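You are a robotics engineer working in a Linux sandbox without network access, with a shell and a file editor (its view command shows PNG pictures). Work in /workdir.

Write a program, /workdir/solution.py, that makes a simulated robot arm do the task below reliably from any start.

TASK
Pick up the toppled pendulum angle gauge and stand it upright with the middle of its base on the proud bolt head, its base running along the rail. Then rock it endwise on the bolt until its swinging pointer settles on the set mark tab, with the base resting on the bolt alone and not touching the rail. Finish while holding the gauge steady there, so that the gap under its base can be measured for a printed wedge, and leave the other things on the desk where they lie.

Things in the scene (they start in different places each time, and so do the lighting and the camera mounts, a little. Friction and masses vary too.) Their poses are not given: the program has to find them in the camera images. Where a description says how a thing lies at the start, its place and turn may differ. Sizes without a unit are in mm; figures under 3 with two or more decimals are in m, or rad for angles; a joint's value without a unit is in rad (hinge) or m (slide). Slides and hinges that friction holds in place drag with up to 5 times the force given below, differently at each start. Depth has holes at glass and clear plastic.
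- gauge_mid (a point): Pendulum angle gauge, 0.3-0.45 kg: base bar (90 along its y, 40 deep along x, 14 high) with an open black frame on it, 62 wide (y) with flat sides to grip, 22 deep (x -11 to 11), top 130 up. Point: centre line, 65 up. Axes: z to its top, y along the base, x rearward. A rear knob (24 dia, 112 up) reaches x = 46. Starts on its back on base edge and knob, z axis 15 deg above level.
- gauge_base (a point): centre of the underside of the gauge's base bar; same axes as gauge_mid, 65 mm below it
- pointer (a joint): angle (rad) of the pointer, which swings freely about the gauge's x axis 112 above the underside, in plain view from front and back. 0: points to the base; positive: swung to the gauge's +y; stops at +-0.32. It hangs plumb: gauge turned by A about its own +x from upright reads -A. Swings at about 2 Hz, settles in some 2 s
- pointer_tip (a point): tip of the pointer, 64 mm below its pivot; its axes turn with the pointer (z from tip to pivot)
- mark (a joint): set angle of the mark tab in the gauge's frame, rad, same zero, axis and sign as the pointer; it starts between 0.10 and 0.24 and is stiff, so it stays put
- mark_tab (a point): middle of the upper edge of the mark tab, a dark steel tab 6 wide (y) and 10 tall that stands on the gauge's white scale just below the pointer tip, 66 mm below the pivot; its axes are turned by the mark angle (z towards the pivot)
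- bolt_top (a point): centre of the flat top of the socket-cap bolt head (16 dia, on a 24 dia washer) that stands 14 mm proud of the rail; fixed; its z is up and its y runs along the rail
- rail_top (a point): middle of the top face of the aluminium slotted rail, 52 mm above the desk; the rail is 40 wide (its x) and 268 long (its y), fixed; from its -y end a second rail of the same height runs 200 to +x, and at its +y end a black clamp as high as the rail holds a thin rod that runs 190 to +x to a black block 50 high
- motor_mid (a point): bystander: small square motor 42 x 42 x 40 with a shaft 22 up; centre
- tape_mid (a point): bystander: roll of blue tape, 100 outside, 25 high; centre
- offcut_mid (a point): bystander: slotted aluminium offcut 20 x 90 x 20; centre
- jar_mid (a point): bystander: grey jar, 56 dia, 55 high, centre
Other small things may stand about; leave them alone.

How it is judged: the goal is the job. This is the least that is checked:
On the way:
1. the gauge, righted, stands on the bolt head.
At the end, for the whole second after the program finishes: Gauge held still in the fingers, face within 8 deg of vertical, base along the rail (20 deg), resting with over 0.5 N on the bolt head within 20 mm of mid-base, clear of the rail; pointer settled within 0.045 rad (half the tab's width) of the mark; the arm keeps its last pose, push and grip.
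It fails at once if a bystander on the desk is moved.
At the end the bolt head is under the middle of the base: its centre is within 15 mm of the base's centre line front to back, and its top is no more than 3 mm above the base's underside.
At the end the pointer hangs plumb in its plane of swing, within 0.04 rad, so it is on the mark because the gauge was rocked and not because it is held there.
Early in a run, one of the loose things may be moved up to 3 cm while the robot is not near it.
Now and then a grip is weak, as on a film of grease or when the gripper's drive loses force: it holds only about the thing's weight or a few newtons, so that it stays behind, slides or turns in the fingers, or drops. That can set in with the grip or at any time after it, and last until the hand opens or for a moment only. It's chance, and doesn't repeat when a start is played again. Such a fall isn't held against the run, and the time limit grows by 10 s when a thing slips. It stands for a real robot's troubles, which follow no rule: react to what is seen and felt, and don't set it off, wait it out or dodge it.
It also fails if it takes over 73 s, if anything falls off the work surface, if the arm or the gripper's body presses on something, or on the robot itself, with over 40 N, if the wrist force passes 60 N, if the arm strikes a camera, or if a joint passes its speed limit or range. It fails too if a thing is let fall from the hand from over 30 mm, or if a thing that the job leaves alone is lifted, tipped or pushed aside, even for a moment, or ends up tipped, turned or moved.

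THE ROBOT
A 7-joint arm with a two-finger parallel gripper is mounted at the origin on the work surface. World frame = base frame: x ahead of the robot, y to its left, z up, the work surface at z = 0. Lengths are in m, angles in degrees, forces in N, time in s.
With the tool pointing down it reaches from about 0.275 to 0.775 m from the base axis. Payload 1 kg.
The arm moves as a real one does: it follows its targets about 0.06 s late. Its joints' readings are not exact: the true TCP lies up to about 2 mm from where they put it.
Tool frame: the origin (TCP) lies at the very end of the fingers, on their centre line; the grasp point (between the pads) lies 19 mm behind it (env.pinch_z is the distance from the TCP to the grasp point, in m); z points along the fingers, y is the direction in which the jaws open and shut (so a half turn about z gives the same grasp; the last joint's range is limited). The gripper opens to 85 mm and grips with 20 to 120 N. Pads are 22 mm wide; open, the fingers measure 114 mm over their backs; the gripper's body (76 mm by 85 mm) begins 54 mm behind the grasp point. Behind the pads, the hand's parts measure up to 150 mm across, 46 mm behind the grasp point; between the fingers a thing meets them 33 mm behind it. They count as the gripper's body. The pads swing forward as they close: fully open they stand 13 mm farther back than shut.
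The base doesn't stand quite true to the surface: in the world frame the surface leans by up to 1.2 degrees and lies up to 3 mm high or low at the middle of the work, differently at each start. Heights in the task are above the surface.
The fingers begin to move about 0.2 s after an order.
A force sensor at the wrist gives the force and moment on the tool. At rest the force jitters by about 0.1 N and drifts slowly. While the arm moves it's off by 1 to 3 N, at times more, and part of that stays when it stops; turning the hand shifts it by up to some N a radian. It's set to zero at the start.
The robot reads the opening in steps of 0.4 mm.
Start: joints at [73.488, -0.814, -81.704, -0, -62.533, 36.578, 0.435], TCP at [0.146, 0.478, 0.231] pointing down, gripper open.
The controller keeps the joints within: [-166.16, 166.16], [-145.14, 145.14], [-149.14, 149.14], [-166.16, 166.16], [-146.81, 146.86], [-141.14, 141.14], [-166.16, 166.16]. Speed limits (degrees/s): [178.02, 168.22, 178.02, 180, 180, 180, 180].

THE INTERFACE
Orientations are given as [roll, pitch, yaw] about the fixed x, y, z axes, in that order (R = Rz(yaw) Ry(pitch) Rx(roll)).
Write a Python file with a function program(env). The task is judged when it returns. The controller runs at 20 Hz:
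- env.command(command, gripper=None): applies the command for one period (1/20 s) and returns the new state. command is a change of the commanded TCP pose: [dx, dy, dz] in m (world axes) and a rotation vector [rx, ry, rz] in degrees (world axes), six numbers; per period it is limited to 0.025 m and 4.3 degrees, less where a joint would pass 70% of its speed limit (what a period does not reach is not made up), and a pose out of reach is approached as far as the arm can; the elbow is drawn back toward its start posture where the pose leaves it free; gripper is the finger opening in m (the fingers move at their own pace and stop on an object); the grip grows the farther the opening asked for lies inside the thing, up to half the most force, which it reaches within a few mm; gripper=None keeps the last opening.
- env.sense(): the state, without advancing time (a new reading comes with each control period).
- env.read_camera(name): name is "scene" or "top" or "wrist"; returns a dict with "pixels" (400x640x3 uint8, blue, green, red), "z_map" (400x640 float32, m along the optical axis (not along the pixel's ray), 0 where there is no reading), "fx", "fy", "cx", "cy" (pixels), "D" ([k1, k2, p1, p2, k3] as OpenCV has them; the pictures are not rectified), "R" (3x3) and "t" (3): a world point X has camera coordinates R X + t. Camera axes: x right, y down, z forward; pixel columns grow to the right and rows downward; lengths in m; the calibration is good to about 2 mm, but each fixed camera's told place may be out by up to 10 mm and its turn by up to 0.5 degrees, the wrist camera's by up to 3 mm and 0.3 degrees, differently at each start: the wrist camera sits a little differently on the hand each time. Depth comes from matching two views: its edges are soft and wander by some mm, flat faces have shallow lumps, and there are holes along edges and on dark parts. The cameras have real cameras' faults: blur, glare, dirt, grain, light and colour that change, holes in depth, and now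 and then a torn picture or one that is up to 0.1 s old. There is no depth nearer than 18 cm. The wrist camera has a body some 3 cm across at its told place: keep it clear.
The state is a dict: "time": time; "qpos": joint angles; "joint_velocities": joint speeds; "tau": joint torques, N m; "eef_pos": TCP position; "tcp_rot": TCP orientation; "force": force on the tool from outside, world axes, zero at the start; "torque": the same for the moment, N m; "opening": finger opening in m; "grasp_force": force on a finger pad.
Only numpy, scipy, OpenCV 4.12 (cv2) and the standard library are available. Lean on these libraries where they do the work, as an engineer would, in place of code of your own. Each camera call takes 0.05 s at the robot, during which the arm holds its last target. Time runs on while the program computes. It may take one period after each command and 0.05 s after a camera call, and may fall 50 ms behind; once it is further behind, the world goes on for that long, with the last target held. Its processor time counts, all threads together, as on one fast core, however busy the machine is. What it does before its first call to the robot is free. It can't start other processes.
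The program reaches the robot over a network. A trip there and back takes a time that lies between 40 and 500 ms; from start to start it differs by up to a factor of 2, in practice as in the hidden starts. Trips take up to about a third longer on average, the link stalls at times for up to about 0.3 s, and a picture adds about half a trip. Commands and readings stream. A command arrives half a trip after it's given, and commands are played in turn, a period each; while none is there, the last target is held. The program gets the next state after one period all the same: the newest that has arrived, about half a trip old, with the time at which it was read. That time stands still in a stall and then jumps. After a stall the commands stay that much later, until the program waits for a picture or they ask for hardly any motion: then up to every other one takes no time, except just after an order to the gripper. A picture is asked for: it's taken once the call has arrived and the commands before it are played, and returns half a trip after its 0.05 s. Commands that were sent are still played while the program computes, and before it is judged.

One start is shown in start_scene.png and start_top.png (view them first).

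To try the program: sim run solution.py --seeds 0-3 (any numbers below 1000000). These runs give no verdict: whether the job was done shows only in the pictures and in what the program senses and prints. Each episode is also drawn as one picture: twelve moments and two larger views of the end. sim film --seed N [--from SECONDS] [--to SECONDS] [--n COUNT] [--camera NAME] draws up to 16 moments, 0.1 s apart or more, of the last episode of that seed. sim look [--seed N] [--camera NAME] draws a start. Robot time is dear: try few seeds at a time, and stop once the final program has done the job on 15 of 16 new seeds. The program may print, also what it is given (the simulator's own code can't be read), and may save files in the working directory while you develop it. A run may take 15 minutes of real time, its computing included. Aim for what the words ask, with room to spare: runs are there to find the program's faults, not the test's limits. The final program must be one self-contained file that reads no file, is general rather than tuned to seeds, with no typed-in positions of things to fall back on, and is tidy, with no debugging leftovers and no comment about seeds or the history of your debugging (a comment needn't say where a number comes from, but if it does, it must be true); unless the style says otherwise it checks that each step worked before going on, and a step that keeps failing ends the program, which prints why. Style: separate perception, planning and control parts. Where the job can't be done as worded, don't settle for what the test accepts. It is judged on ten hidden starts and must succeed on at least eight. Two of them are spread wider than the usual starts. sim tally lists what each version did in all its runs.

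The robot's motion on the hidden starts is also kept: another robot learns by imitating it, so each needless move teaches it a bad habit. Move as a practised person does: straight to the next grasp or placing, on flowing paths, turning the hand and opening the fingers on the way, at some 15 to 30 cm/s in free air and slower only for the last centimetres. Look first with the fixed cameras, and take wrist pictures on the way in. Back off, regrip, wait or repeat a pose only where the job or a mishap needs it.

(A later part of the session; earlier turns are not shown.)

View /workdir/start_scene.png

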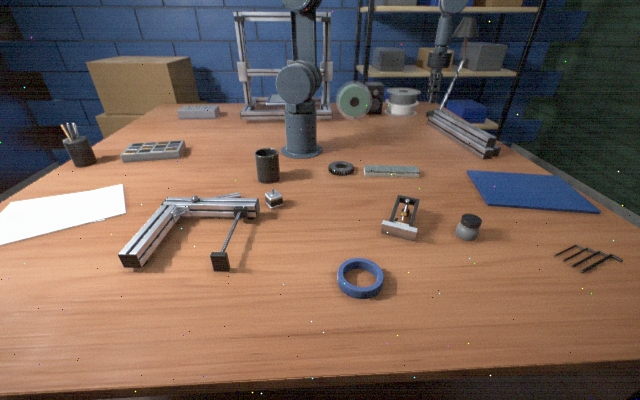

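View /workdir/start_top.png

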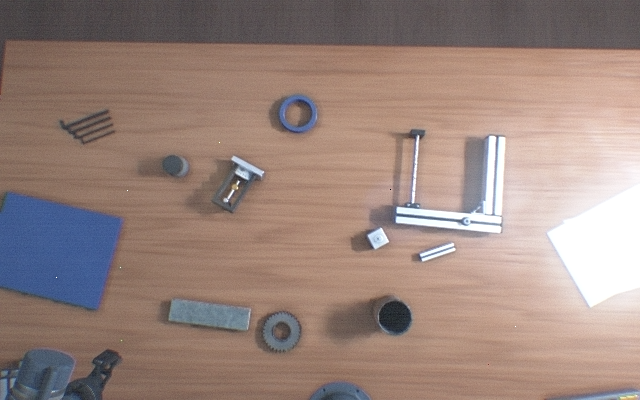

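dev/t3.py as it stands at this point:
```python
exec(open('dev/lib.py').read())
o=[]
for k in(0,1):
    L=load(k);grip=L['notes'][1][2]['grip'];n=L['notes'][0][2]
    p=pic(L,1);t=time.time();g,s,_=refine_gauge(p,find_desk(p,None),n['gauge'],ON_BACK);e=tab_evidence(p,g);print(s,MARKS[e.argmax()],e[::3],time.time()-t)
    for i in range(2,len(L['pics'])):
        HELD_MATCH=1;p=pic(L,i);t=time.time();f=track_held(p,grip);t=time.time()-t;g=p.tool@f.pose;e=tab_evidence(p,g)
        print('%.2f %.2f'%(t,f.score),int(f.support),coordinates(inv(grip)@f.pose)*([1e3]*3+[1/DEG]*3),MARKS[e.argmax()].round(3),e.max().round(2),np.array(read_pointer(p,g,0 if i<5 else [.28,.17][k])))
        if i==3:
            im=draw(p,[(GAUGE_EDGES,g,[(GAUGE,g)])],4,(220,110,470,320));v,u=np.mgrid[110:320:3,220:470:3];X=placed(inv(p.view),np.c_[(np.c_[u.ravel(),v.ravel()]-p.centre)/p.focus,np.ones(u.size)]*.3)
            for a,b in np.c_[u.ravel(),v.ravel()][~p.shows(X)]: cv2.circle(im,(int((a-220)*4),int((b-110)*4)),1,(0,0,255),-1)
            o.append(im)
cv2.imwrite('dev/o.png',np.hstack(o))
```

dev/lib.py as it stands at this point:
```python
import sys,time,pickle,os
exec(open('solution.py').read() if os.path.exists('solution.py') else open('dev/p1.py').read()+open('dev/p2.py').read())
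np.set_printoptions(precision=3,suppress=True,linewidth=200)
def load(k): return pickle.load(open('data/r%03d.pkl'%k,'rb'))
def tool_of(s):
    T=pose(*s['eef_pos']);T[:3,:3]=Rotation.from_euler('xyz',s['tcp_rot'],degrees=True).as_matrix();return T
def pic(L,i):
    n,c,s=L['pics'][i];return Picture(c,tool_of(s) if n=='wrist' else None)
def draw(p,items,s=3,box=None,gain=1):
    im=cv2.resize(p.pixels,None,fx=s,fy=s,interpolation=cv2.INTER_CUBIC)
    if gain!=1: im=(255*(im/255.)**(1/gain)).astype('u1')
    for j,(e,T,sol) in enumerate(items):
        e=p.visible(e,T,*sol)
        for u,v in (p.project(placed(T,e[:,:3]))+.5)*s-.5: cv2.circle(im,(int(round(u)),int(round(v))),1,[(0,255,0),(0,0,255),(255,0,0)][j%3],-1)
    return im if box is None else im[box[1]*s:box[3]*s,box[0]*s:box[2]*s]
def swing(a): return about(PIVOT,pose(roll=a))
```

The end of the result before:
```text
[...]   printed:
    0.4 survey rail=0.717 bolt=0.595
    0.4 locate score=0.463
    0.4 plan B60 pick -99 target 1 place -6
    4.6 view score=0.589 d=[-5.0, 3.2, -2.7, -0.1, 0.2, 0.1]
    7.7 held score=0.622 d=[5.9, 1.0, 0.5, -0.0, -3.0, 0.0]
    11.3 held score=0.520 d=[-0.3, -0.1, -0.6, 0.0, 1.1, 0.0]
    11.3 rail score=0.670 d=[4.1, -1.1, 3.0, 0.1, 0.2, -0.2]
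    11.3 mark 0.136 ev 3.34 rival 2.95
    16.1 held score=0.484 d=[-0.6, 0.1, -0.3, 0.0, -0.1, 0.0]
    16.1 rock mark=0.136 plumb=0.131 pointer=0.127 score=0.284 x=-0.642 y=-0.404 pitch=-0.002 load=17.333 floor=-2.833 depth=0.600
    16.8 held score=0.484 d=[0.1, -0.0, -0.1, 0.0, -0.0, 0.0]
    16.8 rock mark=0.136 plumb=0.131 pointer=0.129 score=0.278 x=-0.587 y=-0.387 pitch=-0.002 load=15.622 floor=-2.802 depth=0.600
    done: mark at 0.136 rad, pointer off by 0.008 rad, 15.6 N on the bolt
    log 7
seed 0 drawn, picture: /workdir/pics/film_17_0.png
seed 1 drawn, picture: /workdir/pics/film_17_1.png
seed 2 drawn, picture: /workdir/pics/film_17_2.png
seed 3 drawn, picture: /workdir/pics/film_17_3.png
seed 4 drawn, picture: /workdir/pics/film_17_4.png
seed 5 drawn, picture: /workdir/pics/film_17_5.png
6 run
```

```bash
cd /workdir; cat > dev/strips.py <<'E'
exec(open('dev/lib.py').read())
rows=[]
for k in map(int,sys.argv[1:]):
    L=load(k);o=[]
    for i,kind,n in L['notes']:
        if kind in('view','held') and len(o)<3:
            p=pic(L,i);g=n['gauge'] if kind=='view' else p.tool@n['grip']
            z,y=np.mgrid[62:26:-.15,32:-32:-.15];uv=np.float32(p.project(placed(g,np.dstack([z*0-1,y,z]).reshape(-1,3)*MM))).reshape(*z.shape,2)
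            im=cv2.remap(p.pixels,uv,None,cv2.INTER_CUBIC);im=(255*(im/255.)**.6).astype('u1');e=tab_evidence(p,g)
            pts=np.c_[(32-71*np.sin(MARKS))/.15,235-np.clip(e,-.1,2)*70].astype('i4');cv2.polylines(im,[pts],0,(0,255,0));cv2.putText(im,'%d %.3f %.2f'%(k,MARKS[e.argmax()],e.max()),(230,230),0,.6,(0,0,255),2);o.append(im)
    rows.append(np.hstack(o+[o[0]*0]*(3-len(o))))
cv2.imwrite('dev/o.png',np.vstack(rows))
E
python3 dev/strips.py 2 3 4 5 6 7; cat > dev/steps.py <<'E'
exec(open('dev/lib.py').read())
L=load(int(sys.argv[1]));a,b=map(float,sys.argv[2:4])
for s,c,g in L['steps'][::int(sys.argv[4])]:
    if a<s['time']<b: print('%.2f'%s['time'],(s['eef_pos']*1e3).round(1),((c-s['eef_pos'])*1e3).round(1),s['force'].round(1),s['torque'].round(2),'%.1f %.1f'%(s['opening']*1e3,s['grasp_force']),g or '')
E
python3 dev/steps.py 3 4 19 3
```

View /workdir/dev/o.png

View /workdir/pics/film_17_0.png

```text
Traceback (most recent call last):
  File "/workdir/dev/strips.py", line 4, in <module>
    L=load(k);o=[]
  File "<string>", line 4, in load
ModuleNotFoundError: No module named 'program'
Traceback (most recent call last):
  File "/workdir/dev/steps.py", line 2, in <module>
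    L=load(int(sys.argv[1]));a,b=map(float,sys.argv[2:4])
  File "<string>", line 4, in load
ModuleNotFoundError: No module named 'program'
```

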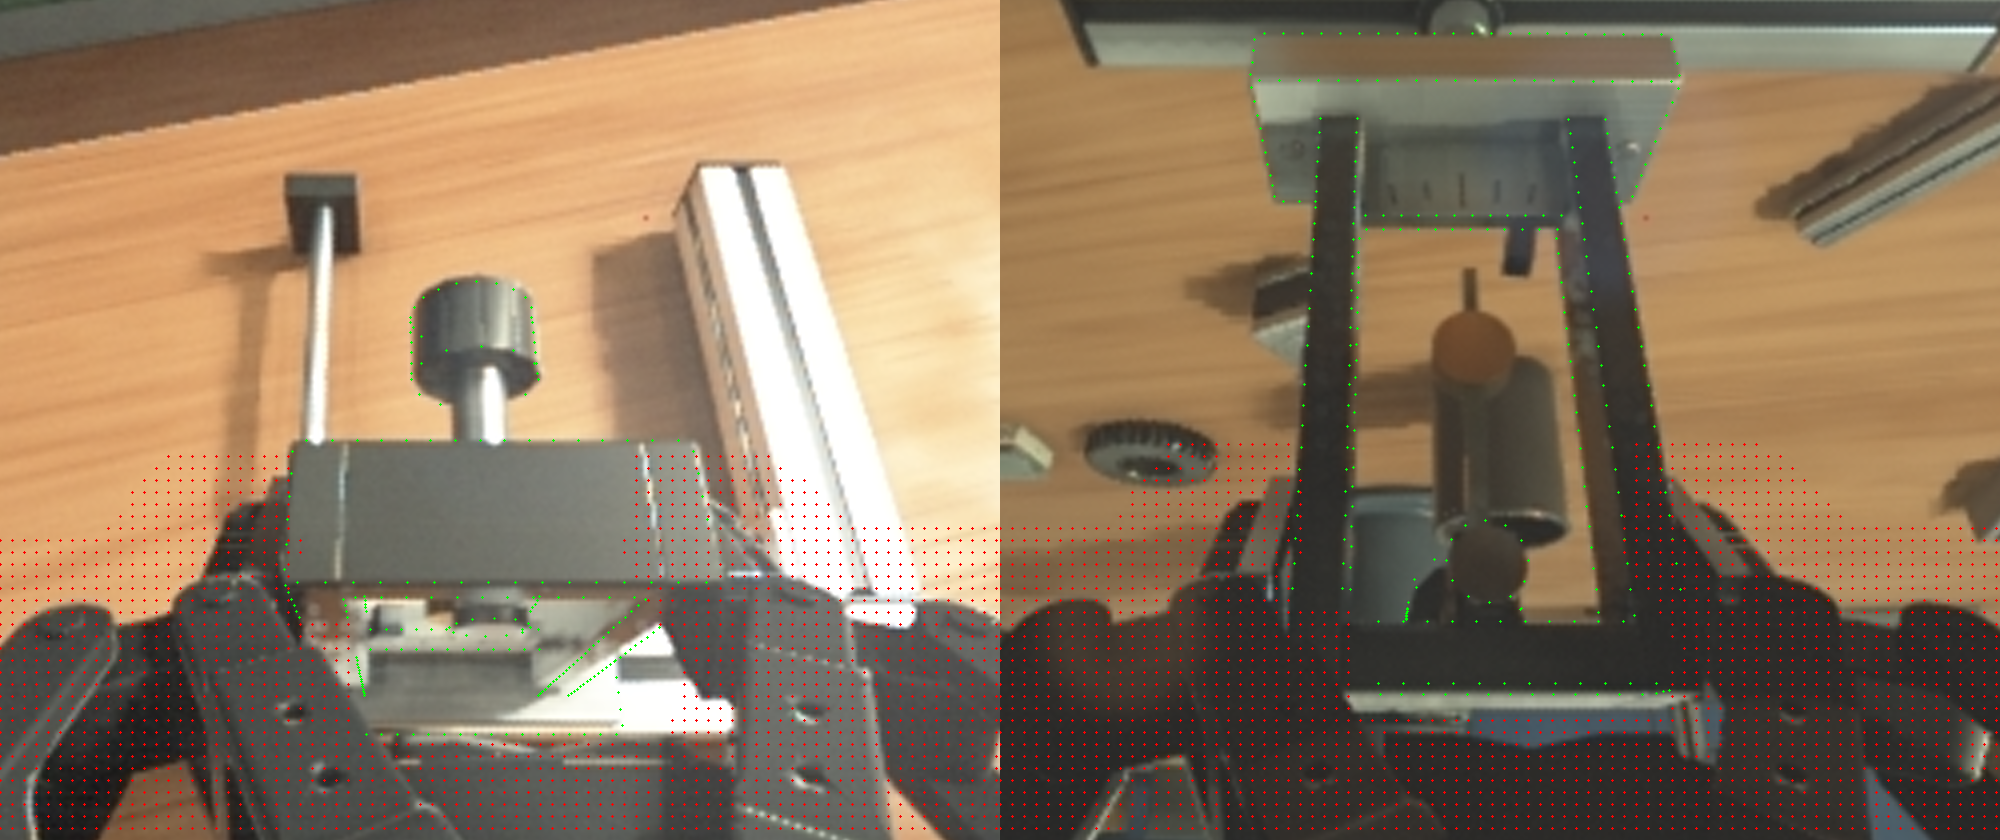

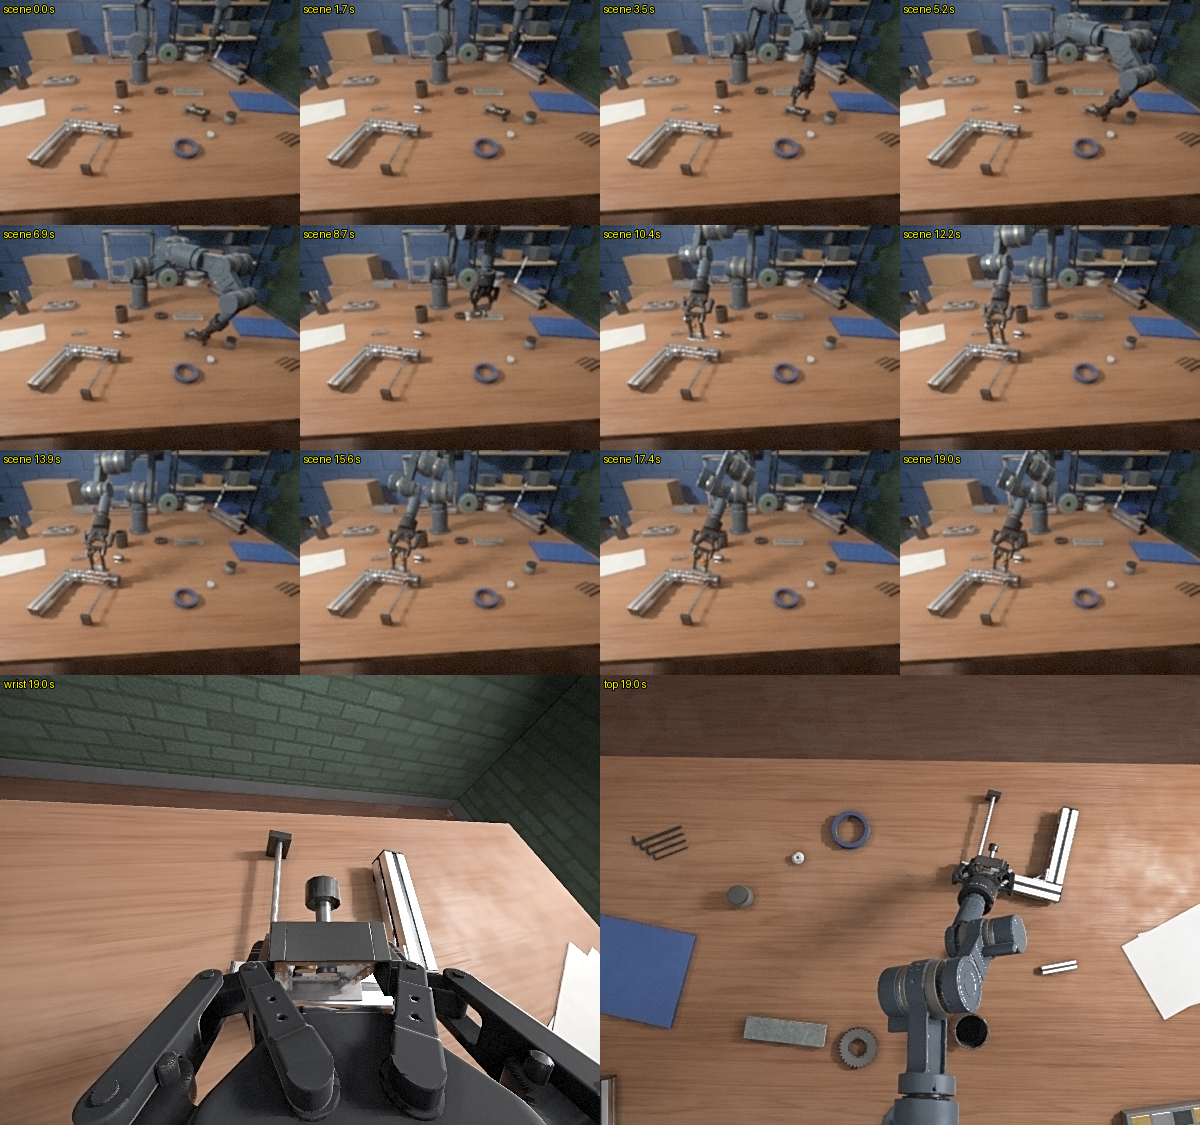

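```bash
cd /workdir; sed -i "s/^np.set_printoptions/import types;sys.modules['program']=types.SimpleNamespace(Plan=Plan)\nnp.set_printoptions/" dev/lib.py; python3 dev/strips.py 2 3 4 5 6 7;python3 dev/steps.py 3 4 19 3
```

View /workdir/dev/o.png

```text
4.12 [533.4 307.9  87.1] [ 1.4  0.2 -7.5] [ 2.6 -2.  -0.2] [-0.03 -0.14 -0.02] 84.8 0.0 
4.24 [530.3 306.2  83. ] [  9.2   4.4 -15.6] [ 1.9 -2.2  0.2] [-0.05 -0.11 -0.01] 84.8 0.0 
4.42 [535.2 309.   73.4] [  9.5   4.6 -20.4] [ 1.3 -1.8 -0.5] [-0.01 -0.2  -0.  ] 84.8 0.0 
4.56 [541.6 313.   59.6] [  6.6   2.6 -18.1] [ 3.  -0.3 -1.9] [ 0.05 -0.3   0.01] 84.8 0.0 
4.69 [545.6 315.5  45.3] [ 4.   0.9 -9.4] [ 1.6 -2.5 -1.6] [ 0.08 -0.35  0.02] 84.8 0.0 
4.88 [548.4 317.3  33.4] [ 1.5 -0.7  1.6] [ 2.1 -2.1 -2.3] [ 0.11 -0.4   0.02] 84.8 0.0 
5.03 [548.5 317.4  31. ] [ 1.4 -0.8  4. ] [ 1.3 -2.  -2.4] [ 0.1  -0.36  0.02] 84.8 0.0 0.045
5.17 [549.4 317.9  32.7] [ 0.6 -1.3  2.3] [ 1.5 -2.3 -2.1] [ 0.11 -0.37  0.02] 84.8 0.0 0.045
5.32 [550.  317.5  34.8] [-0.1 -0.9  0.2] [ 1.8 -1.9 -2.1] [ 0.1  -0.37  0.03] 76.2 0.0 0.045
5.47 [550.  317.2  35.7] [-0.1 -0.6 -0.7] [ 1.  -2.  -2.4] [ 0.12 -0.36 -0.01] 61.0 66.3 0.045
5.60 [550.  317.2  35.6] [-0.1 -0.6 -0.2] [ 1.4 -1.2 -1.1] [ 0.21 -0.25 -0.1 ] 61.0 66.2 
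5.77 [550.  317.   35.6] [-0.1 -0.5  5.9] [ 1.7 -0.7 -1. ] [ 0.26 -0.25 -0.12] 61.0 66.2 
5.92 [550.1 316.8  36.4] [-0.2 -0.3 18.1] [ 2.3 -1.7 -6. ] [ 0.41 -0.93  0.02] 61.0 66.0 
6.06 [549.2 316.3  43.3] [0.6 0.3 1.6] [ 2.1 -1.7 -6.2] [ 0.4  -0.9   0.02] 61.0 66.0 
6.22 [549.9 316.7  56.6] [ -0.1  -0.  -18.5] [ 2.8 -1.5 -3.3] [ 0.39 -0.88  0.02] 61.0 65.9 
6.38 [552.7 318.5  47.1] [-2.9 -1.8 -8.9] [ 3.2 -1.1 -7.5] [ 0.51 -1.08  0.02] 61.0 66.0 
6.53 [550.2 317.2  40.5] [-0.4 -0.5 -2.4] [ 1.4 -2.  -6.3] [ 0.39 -0.87  0.02] 61.0 66.0 
6.67 [550.9 317.6  40.1] [-1.  -0.9 -1.9] [ 2.  -1.9 -5.7] [ 0.39 -0.87  0.03] 61.0 66.0 
7.20 [550.  317.1  38.8] [-0.2 -0.4 -0.5] [ 1.7 -1.5 -5.9] [ 0.39 -0.86  0.01] 61.0 66.0 
7.33 [550.  317.   38.8] [-0.1 -0.4  4.5] [ 1.7 -1.5 -5.9] [ 0.39 -0.87  0.02] 61.0 66.0 
7.50 [549.5 316.8  39.3] [ 0.4 -0.2 22.7] [ 1.9 -1.8 -5.8] [ 0.41 -0.9   0.02] 61.0 66.0 
7.65 [547.3 315.5  46. ] [ 2.8  0.  46.7] [ 1.3 -2.1 -7.7] [ 0.45 -0.99  0.02] 61.0 65.9 
7.80 [547.6 315.6  73.9] [ 3.3 -4.  53.2] [ 2.2 -1.  -6.4] [ 0.41 -0.92  0.03] 61.0 65.9 
7.92 [550.4 315.6 107.2] [  3.  -15.7  52.5] [ 1.9  0.4 -4.3] [ 0.41 -0.89  0.01] 61.0 65.8 
8.10 [553.3 309.6 147.7] [  5.8 -35.8  34.8] [ 2.3 -0.7 -4.6] [ 0.37 -0.77 -0.03] 61.0 65.8 
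8.22 [556.8 295.3 172.1] [  9.3 -54.4  20.8] [ 2.  -0.2 -3.8] [ 0.33 -0.69 -0.05] 61.0 65.8 
8.40 [563.2 259.  194.9] [ 10.3 -52.8   3. ] [ 2.5 -2.7 -2.9] [ 0.08 -0.52 -0.01] 61.0 65.8 
8.54 [569.2 227.7 201.5] [ 12.  -56.8  -1.4] [ 2.9 -2.1 -4.5] [ 0.03 -0.41 -0.02] 61.0 65.7 
8.68 [576.3 194.5 204.2] [ 12.5 -59.2  -3.2] [ 3.1 -3.2 -4.7] [-0.05 -0.31 -0.03] 61.0 65.7 
8.85 [584.8 155.1 205.7] [ 11.7 -55.6  -4.3] [ 2.1 -2.2 -4.6] [-0.09 -0.16 -0.04] 61.0 65.7 
8.99 [592.1 121.4 206.1] [ 12.2 -58.   -4.7] [ 2.7 -4.  -1.9] [-0.1  -0.03 -0.05] 61.0 65.7 
9.15 [599.1  83.4 205.7] [ 13.  -56.7  -4.3] [ 3.8 -3.2 -2.4] [-0.11  0.07 -0.07] 61.0 65.7 
9.30 [606.2  47.1 205. ] [ 13.9 -57.4  -3.8] [ 2.8 -3.8 -3.2] [-0.1   0.22 -0.07] 61.0 65.7 
9.41 [612.   20.5 204.9] [ 16.1 -67.8  -4.1] [ 2.5 -3.5 -0.6] [-0.09  0.32 -0.08] 61.0 65.7 
9.59 [621.9 -24.7 204.4] [ 14.  -59.1  -4.3] [ 5.2 -5.1 -0.9] [-0.15  0.33 -0.13] 61.0 65.8 
9.74 [629.1 -55.4 204.3] [ 14.5 -64.1  -5.4] [ 3.2 -3.4 -1.2] [ 0.04  0.44 -0.06] 61.0 65.8 
9.87 [635.2 -87.3 203.3] [ 15.7 -66.2  -6.6] [ 2.  -4.4 -1.8] [-0.01  0.63 -0.12] 61.0 65.8 
10.03 [ 643.5 -126.7  201.1] [ 12.8 -51.8  -7.3] [ 3.3 -2.5 -2.8] [ 0.07  0.69 -0.12] 61.0 65.8 
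10.19 [ 651.3 -160.9  202.8] [  7.1 -27.7 -11.1] [ 2.2 -3.4 -0.3] [ 0.06  0.7  -0.14] 61.0 65.8 
10.33 [ 655.4 -181.2  199.1] [ 3.3 -8.8 -7.8] [ 2.9 -5.3 -1.1] [ 0.03  0.73 -0.18] 61.0 65.8 
10.88 [ 658.8 -189.   192.2] [-0.  -1.1 -1. ] [ 2.3 -4.1 -0.6] [ 0.14  0.78 -0.12] 61.0 65.8 
11.04 [ 658.8 -189.4  191.7] [-0.4 -0.4 -2.7] [ 2.3 -4.1 -1. ] [ 0.14  0.79 -0.11] 61.0 65.8 
11.17 [ 659.2 -189.8  192. ] [-1.6  0.4 -8.9] [ 1.9 -4.1 -1.1] [ 0.14  0.81 -0.11] 61.0 65.8 
11.34 [ 660.9 -190.1  193. ] [ -4.2   1.4 -18.6] [ 2.5 -4.  -0.3] [ 0.12  0.71 -0.11] 61.0 65.8 
11.47 [ 659.4 -189.5  185.6] [ -3.    1.  -18.4] [ 2.3 -4.4 -1.5] [ 0.13  0.76 -0.11] 61.0 65.8 
11.64 [ 656.2 -188.3  170.9] [ 0.1 -0.1 -7.1] [ 2.  -4.6 -0.4] [ 0.15  0.85 -0.11] 61.0 65.8 
11.79 [ 656.2 -188.1  165.2] [ 0.2 -0.3 -1.9] [ 2.5 -4.3 -1.5] [ 0.14  0.81 -0.12] 61.0 65.8 
11.94 [ 656.5 -188.2  164. ] [-0.2 -0.2 -1.4] [ 2.5 -3.8 -1. ] [ 0.14  0.81 -0.11] 61.0 65.8 
12.08 [ 656.8 -188.3  164.2] [-0.5 -0.1 -2.4] [ 2.4 -4.2 -0.9] [ 0.13  0.8  -0.11] 61.0 65.8 
12.21 [ 657.  -188.3  164. ] [-0.7 -0.1 -3. ] [ 2.2 -4.3 -0.6] [ 0.13  0.79 -0.12] 61.0 65.8 
12.39 [ 656.6 -188.1  162.2] [-0.3 -0.3 -1.9] [ 2.3 -3.9 -0.9] [ 0.14  0.8  -0.11] 61.0 65.8 
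12.53 [ 656.6 -188.1  161.6] [-0.3 -0.3 -2. ] [ 2.3 -3.9 -1. ] [ 0.14  0.8  -0.11] 61.0 65.8 
12.68 [ 656.7 -188.1  160.9] [-0.4 -0.3 -2.1] [ 2.4 -4.1 -1. ] [ 0.13  0.8  -0.12] 61.0 65.8 
12.84 [ 656.6 -188.2  160. ] [-0.3 -0.1 -2. ] [ 2.4 -4.1 -0.7] [ 0.13  0.79 -0.12] 61.0 65.8 
12.97 [ 656.5 -188.3  159.3] [-0.3 -0.1 -2.1] [ 2.5 -4.1 -0.8] [ 0.13  0.79 -0.12] 61.0 65.8 
13.14 [ 656.5 -188.2  158.4] [-0.2 -0.1 -1.9] [ 2.6 -4.2 -0.7] [ 0.13  0.8  -0.11] 61.0 65.8 
13.29 [ 656.4 -188.1  157.6] [-0.2 -0.2 -1.8] [ 2.3 -4.1 -0.9] [ 0.13  0.8  -0.12] 61.0 65.8 
13.43 [ 656.4 -188.1  156.9] [-0.1 -0.2 -1.8] [ 2.  -3.9 -0.6] [ 0.13  0.8  -0.11] 61.0 65.8 
13.57 [ 656.3 -188.   156.1] [-0.1 -0.3 -1.9] [ 1.9 -4.  -0.9] [ 0.14  0.81 -0.11] 61.0 65.8 
13.72 [ 656.3 -187.9  155.3] [ 0.  -0.3 -1.8] [ 2.1 -4.  -0.9] [ 0.13  0.8  -0.11] 61.0 65.8 
13.88 [ 656.3 -187.9  154.6] [-0.  -0.4 -1.8] [ 1.7 -3.9  1.5] [ 0.09  0.62 -0.11] 61.0 65.8 
14.03 [ 656.6 -188.   154.5] [-0.4 -0.3 -2.5] [ 1.3 -3.7  3.8] [ 0.04  0.48 -0.11] 61.0 65.9 
14.18 [ 657.2 -188.2  154.6] [-0.9 -0.1 -1.7] [ 0.9 -3.5  7. ] [ 0.02  0.23 -0.1 ] 61.0 66.2 
14.34 [ 657.4 -188.3  154.6] [-1.2  0.  -1.7] [ 0.3 -3.5  8.7] [-0.02  0.11 -0.1 ] 61.0 66.4 
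14.47 [ 657.4 -188.3  154.6] [-1.2  0.1 -1.6] [ 0.5 -3.6  8.7] [-0.02  0.1  -0.1 ] 61.0 66.4 
14.65 [ 657.5 -188.3  154.6] [-1.   0.8 -1.6] [ 0.4 -3.5  8.6] [-0.03  0.1  -0.1 ] 61.0 66.4 
14.79 [ 657.4 -188.7  154.6] [-0.5  2.9 -1.4] [ 1.9 -2.8  6.9] [ 0.21 -0.01  0.04] 61.0 66.5 
14.93 [ 657.3 -189.1  154.6] [ 0.1  5.7 -1.3] [ 2.2 -3.5  6.5] [ 0.15 -0.07 -0.02] 61.0 66.5 
15.07 [ 658.1 -187.1  154.6] [ 0.1  6.7 -1.4] [ 0.6 -5.1  9.7] [-0.38 -0.09 -0.29] 61.0 66.5 
15.22 [ 658.9 -184.3  154.7] [ 0.   7.2 -1.5] [ 1.6 -5.1  9.7] [-0.48 -0.25 -0.3 ] 61.0 66.6 
15.38 [ 659.8 -180.5  154.7] [-0.   6.7 -1.8] [ 2.1 -5.   4.5] [-0.14  0.2  -0.18] 61.0 66.6 
15.55 [ 660.4 -176.   154.5] [ 0.1  5.3 -2.1] [ 2.4 -4.6  1.1] [ 0.12  0.45 -0.1 ] 61.0 66.3 
15.69 [ 661.2 -172.6  154.2] [-0.   4.5 -2.3] [ 2.6 -4.1  1.7] [ 0.11  0.41 -0.1 ] 61.0 66.3 
15.80 [ 661.8 -170.3  153.8] [-0.2  4.1 -2.4] [ 2.4 -3.4  2.6] [ 0.09  0.36 -0.1 ] 61.0 66.2 
15.99 [ 662.8 -166.8  153.2] [-0.9  1.7 -2.2] [ 2.  -3.4  3.6] [ 0.09  0.31 -0.08] 61.0 66.2 
16.14 [ 663.3 -165.1  152.8] [-1.3  0.2 -2. ] [ 2.9 -3.1  3.9] [ 0.06  0.15 -0.03] 61.0 66.2 
16.29 [ 663.4 -164.1  152.6] [-1.5 -0.8 -1.9] [ 2.9 -3.3  5. ] [-0.02 -0.03 -0.01] 61.0 66.2 
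16.40 [ 663.4 -164.1  152.6] [-1.5 -0.8 -1.9] [ 3.5 -3.   6.1] [-0.01 -0.34  0.11] 61.0 66.3 
16.58 [ 663.2 -164.2  152.5] [-1.3 -0.7 -1.8] [ 4.6 -1.3  7.7] [ 0.18 -0.68  0.33] 61.0 66.4 
16.74 [ 663.1 -164.1  152.5] [-1.2 -0.8 -1.8] [ 4.8 -1.5  9. ] [ 0.07 -0.85  0.34] 61.0 66.4 
17.14 [ 663.  -164.1  152.5] [-1.1 -0.8 -1.8] [ 5.2 -1.2  9.4] [ 0.04 -0.98  0.37] 61.0 66.5 
17.32 [ 663.  -164.1  152.5] [-1.1 -0.8 -1.7] [ 5.1 -1.3  9.1] [ 0.05 -0.98  0.38] 61.0 66.5
```

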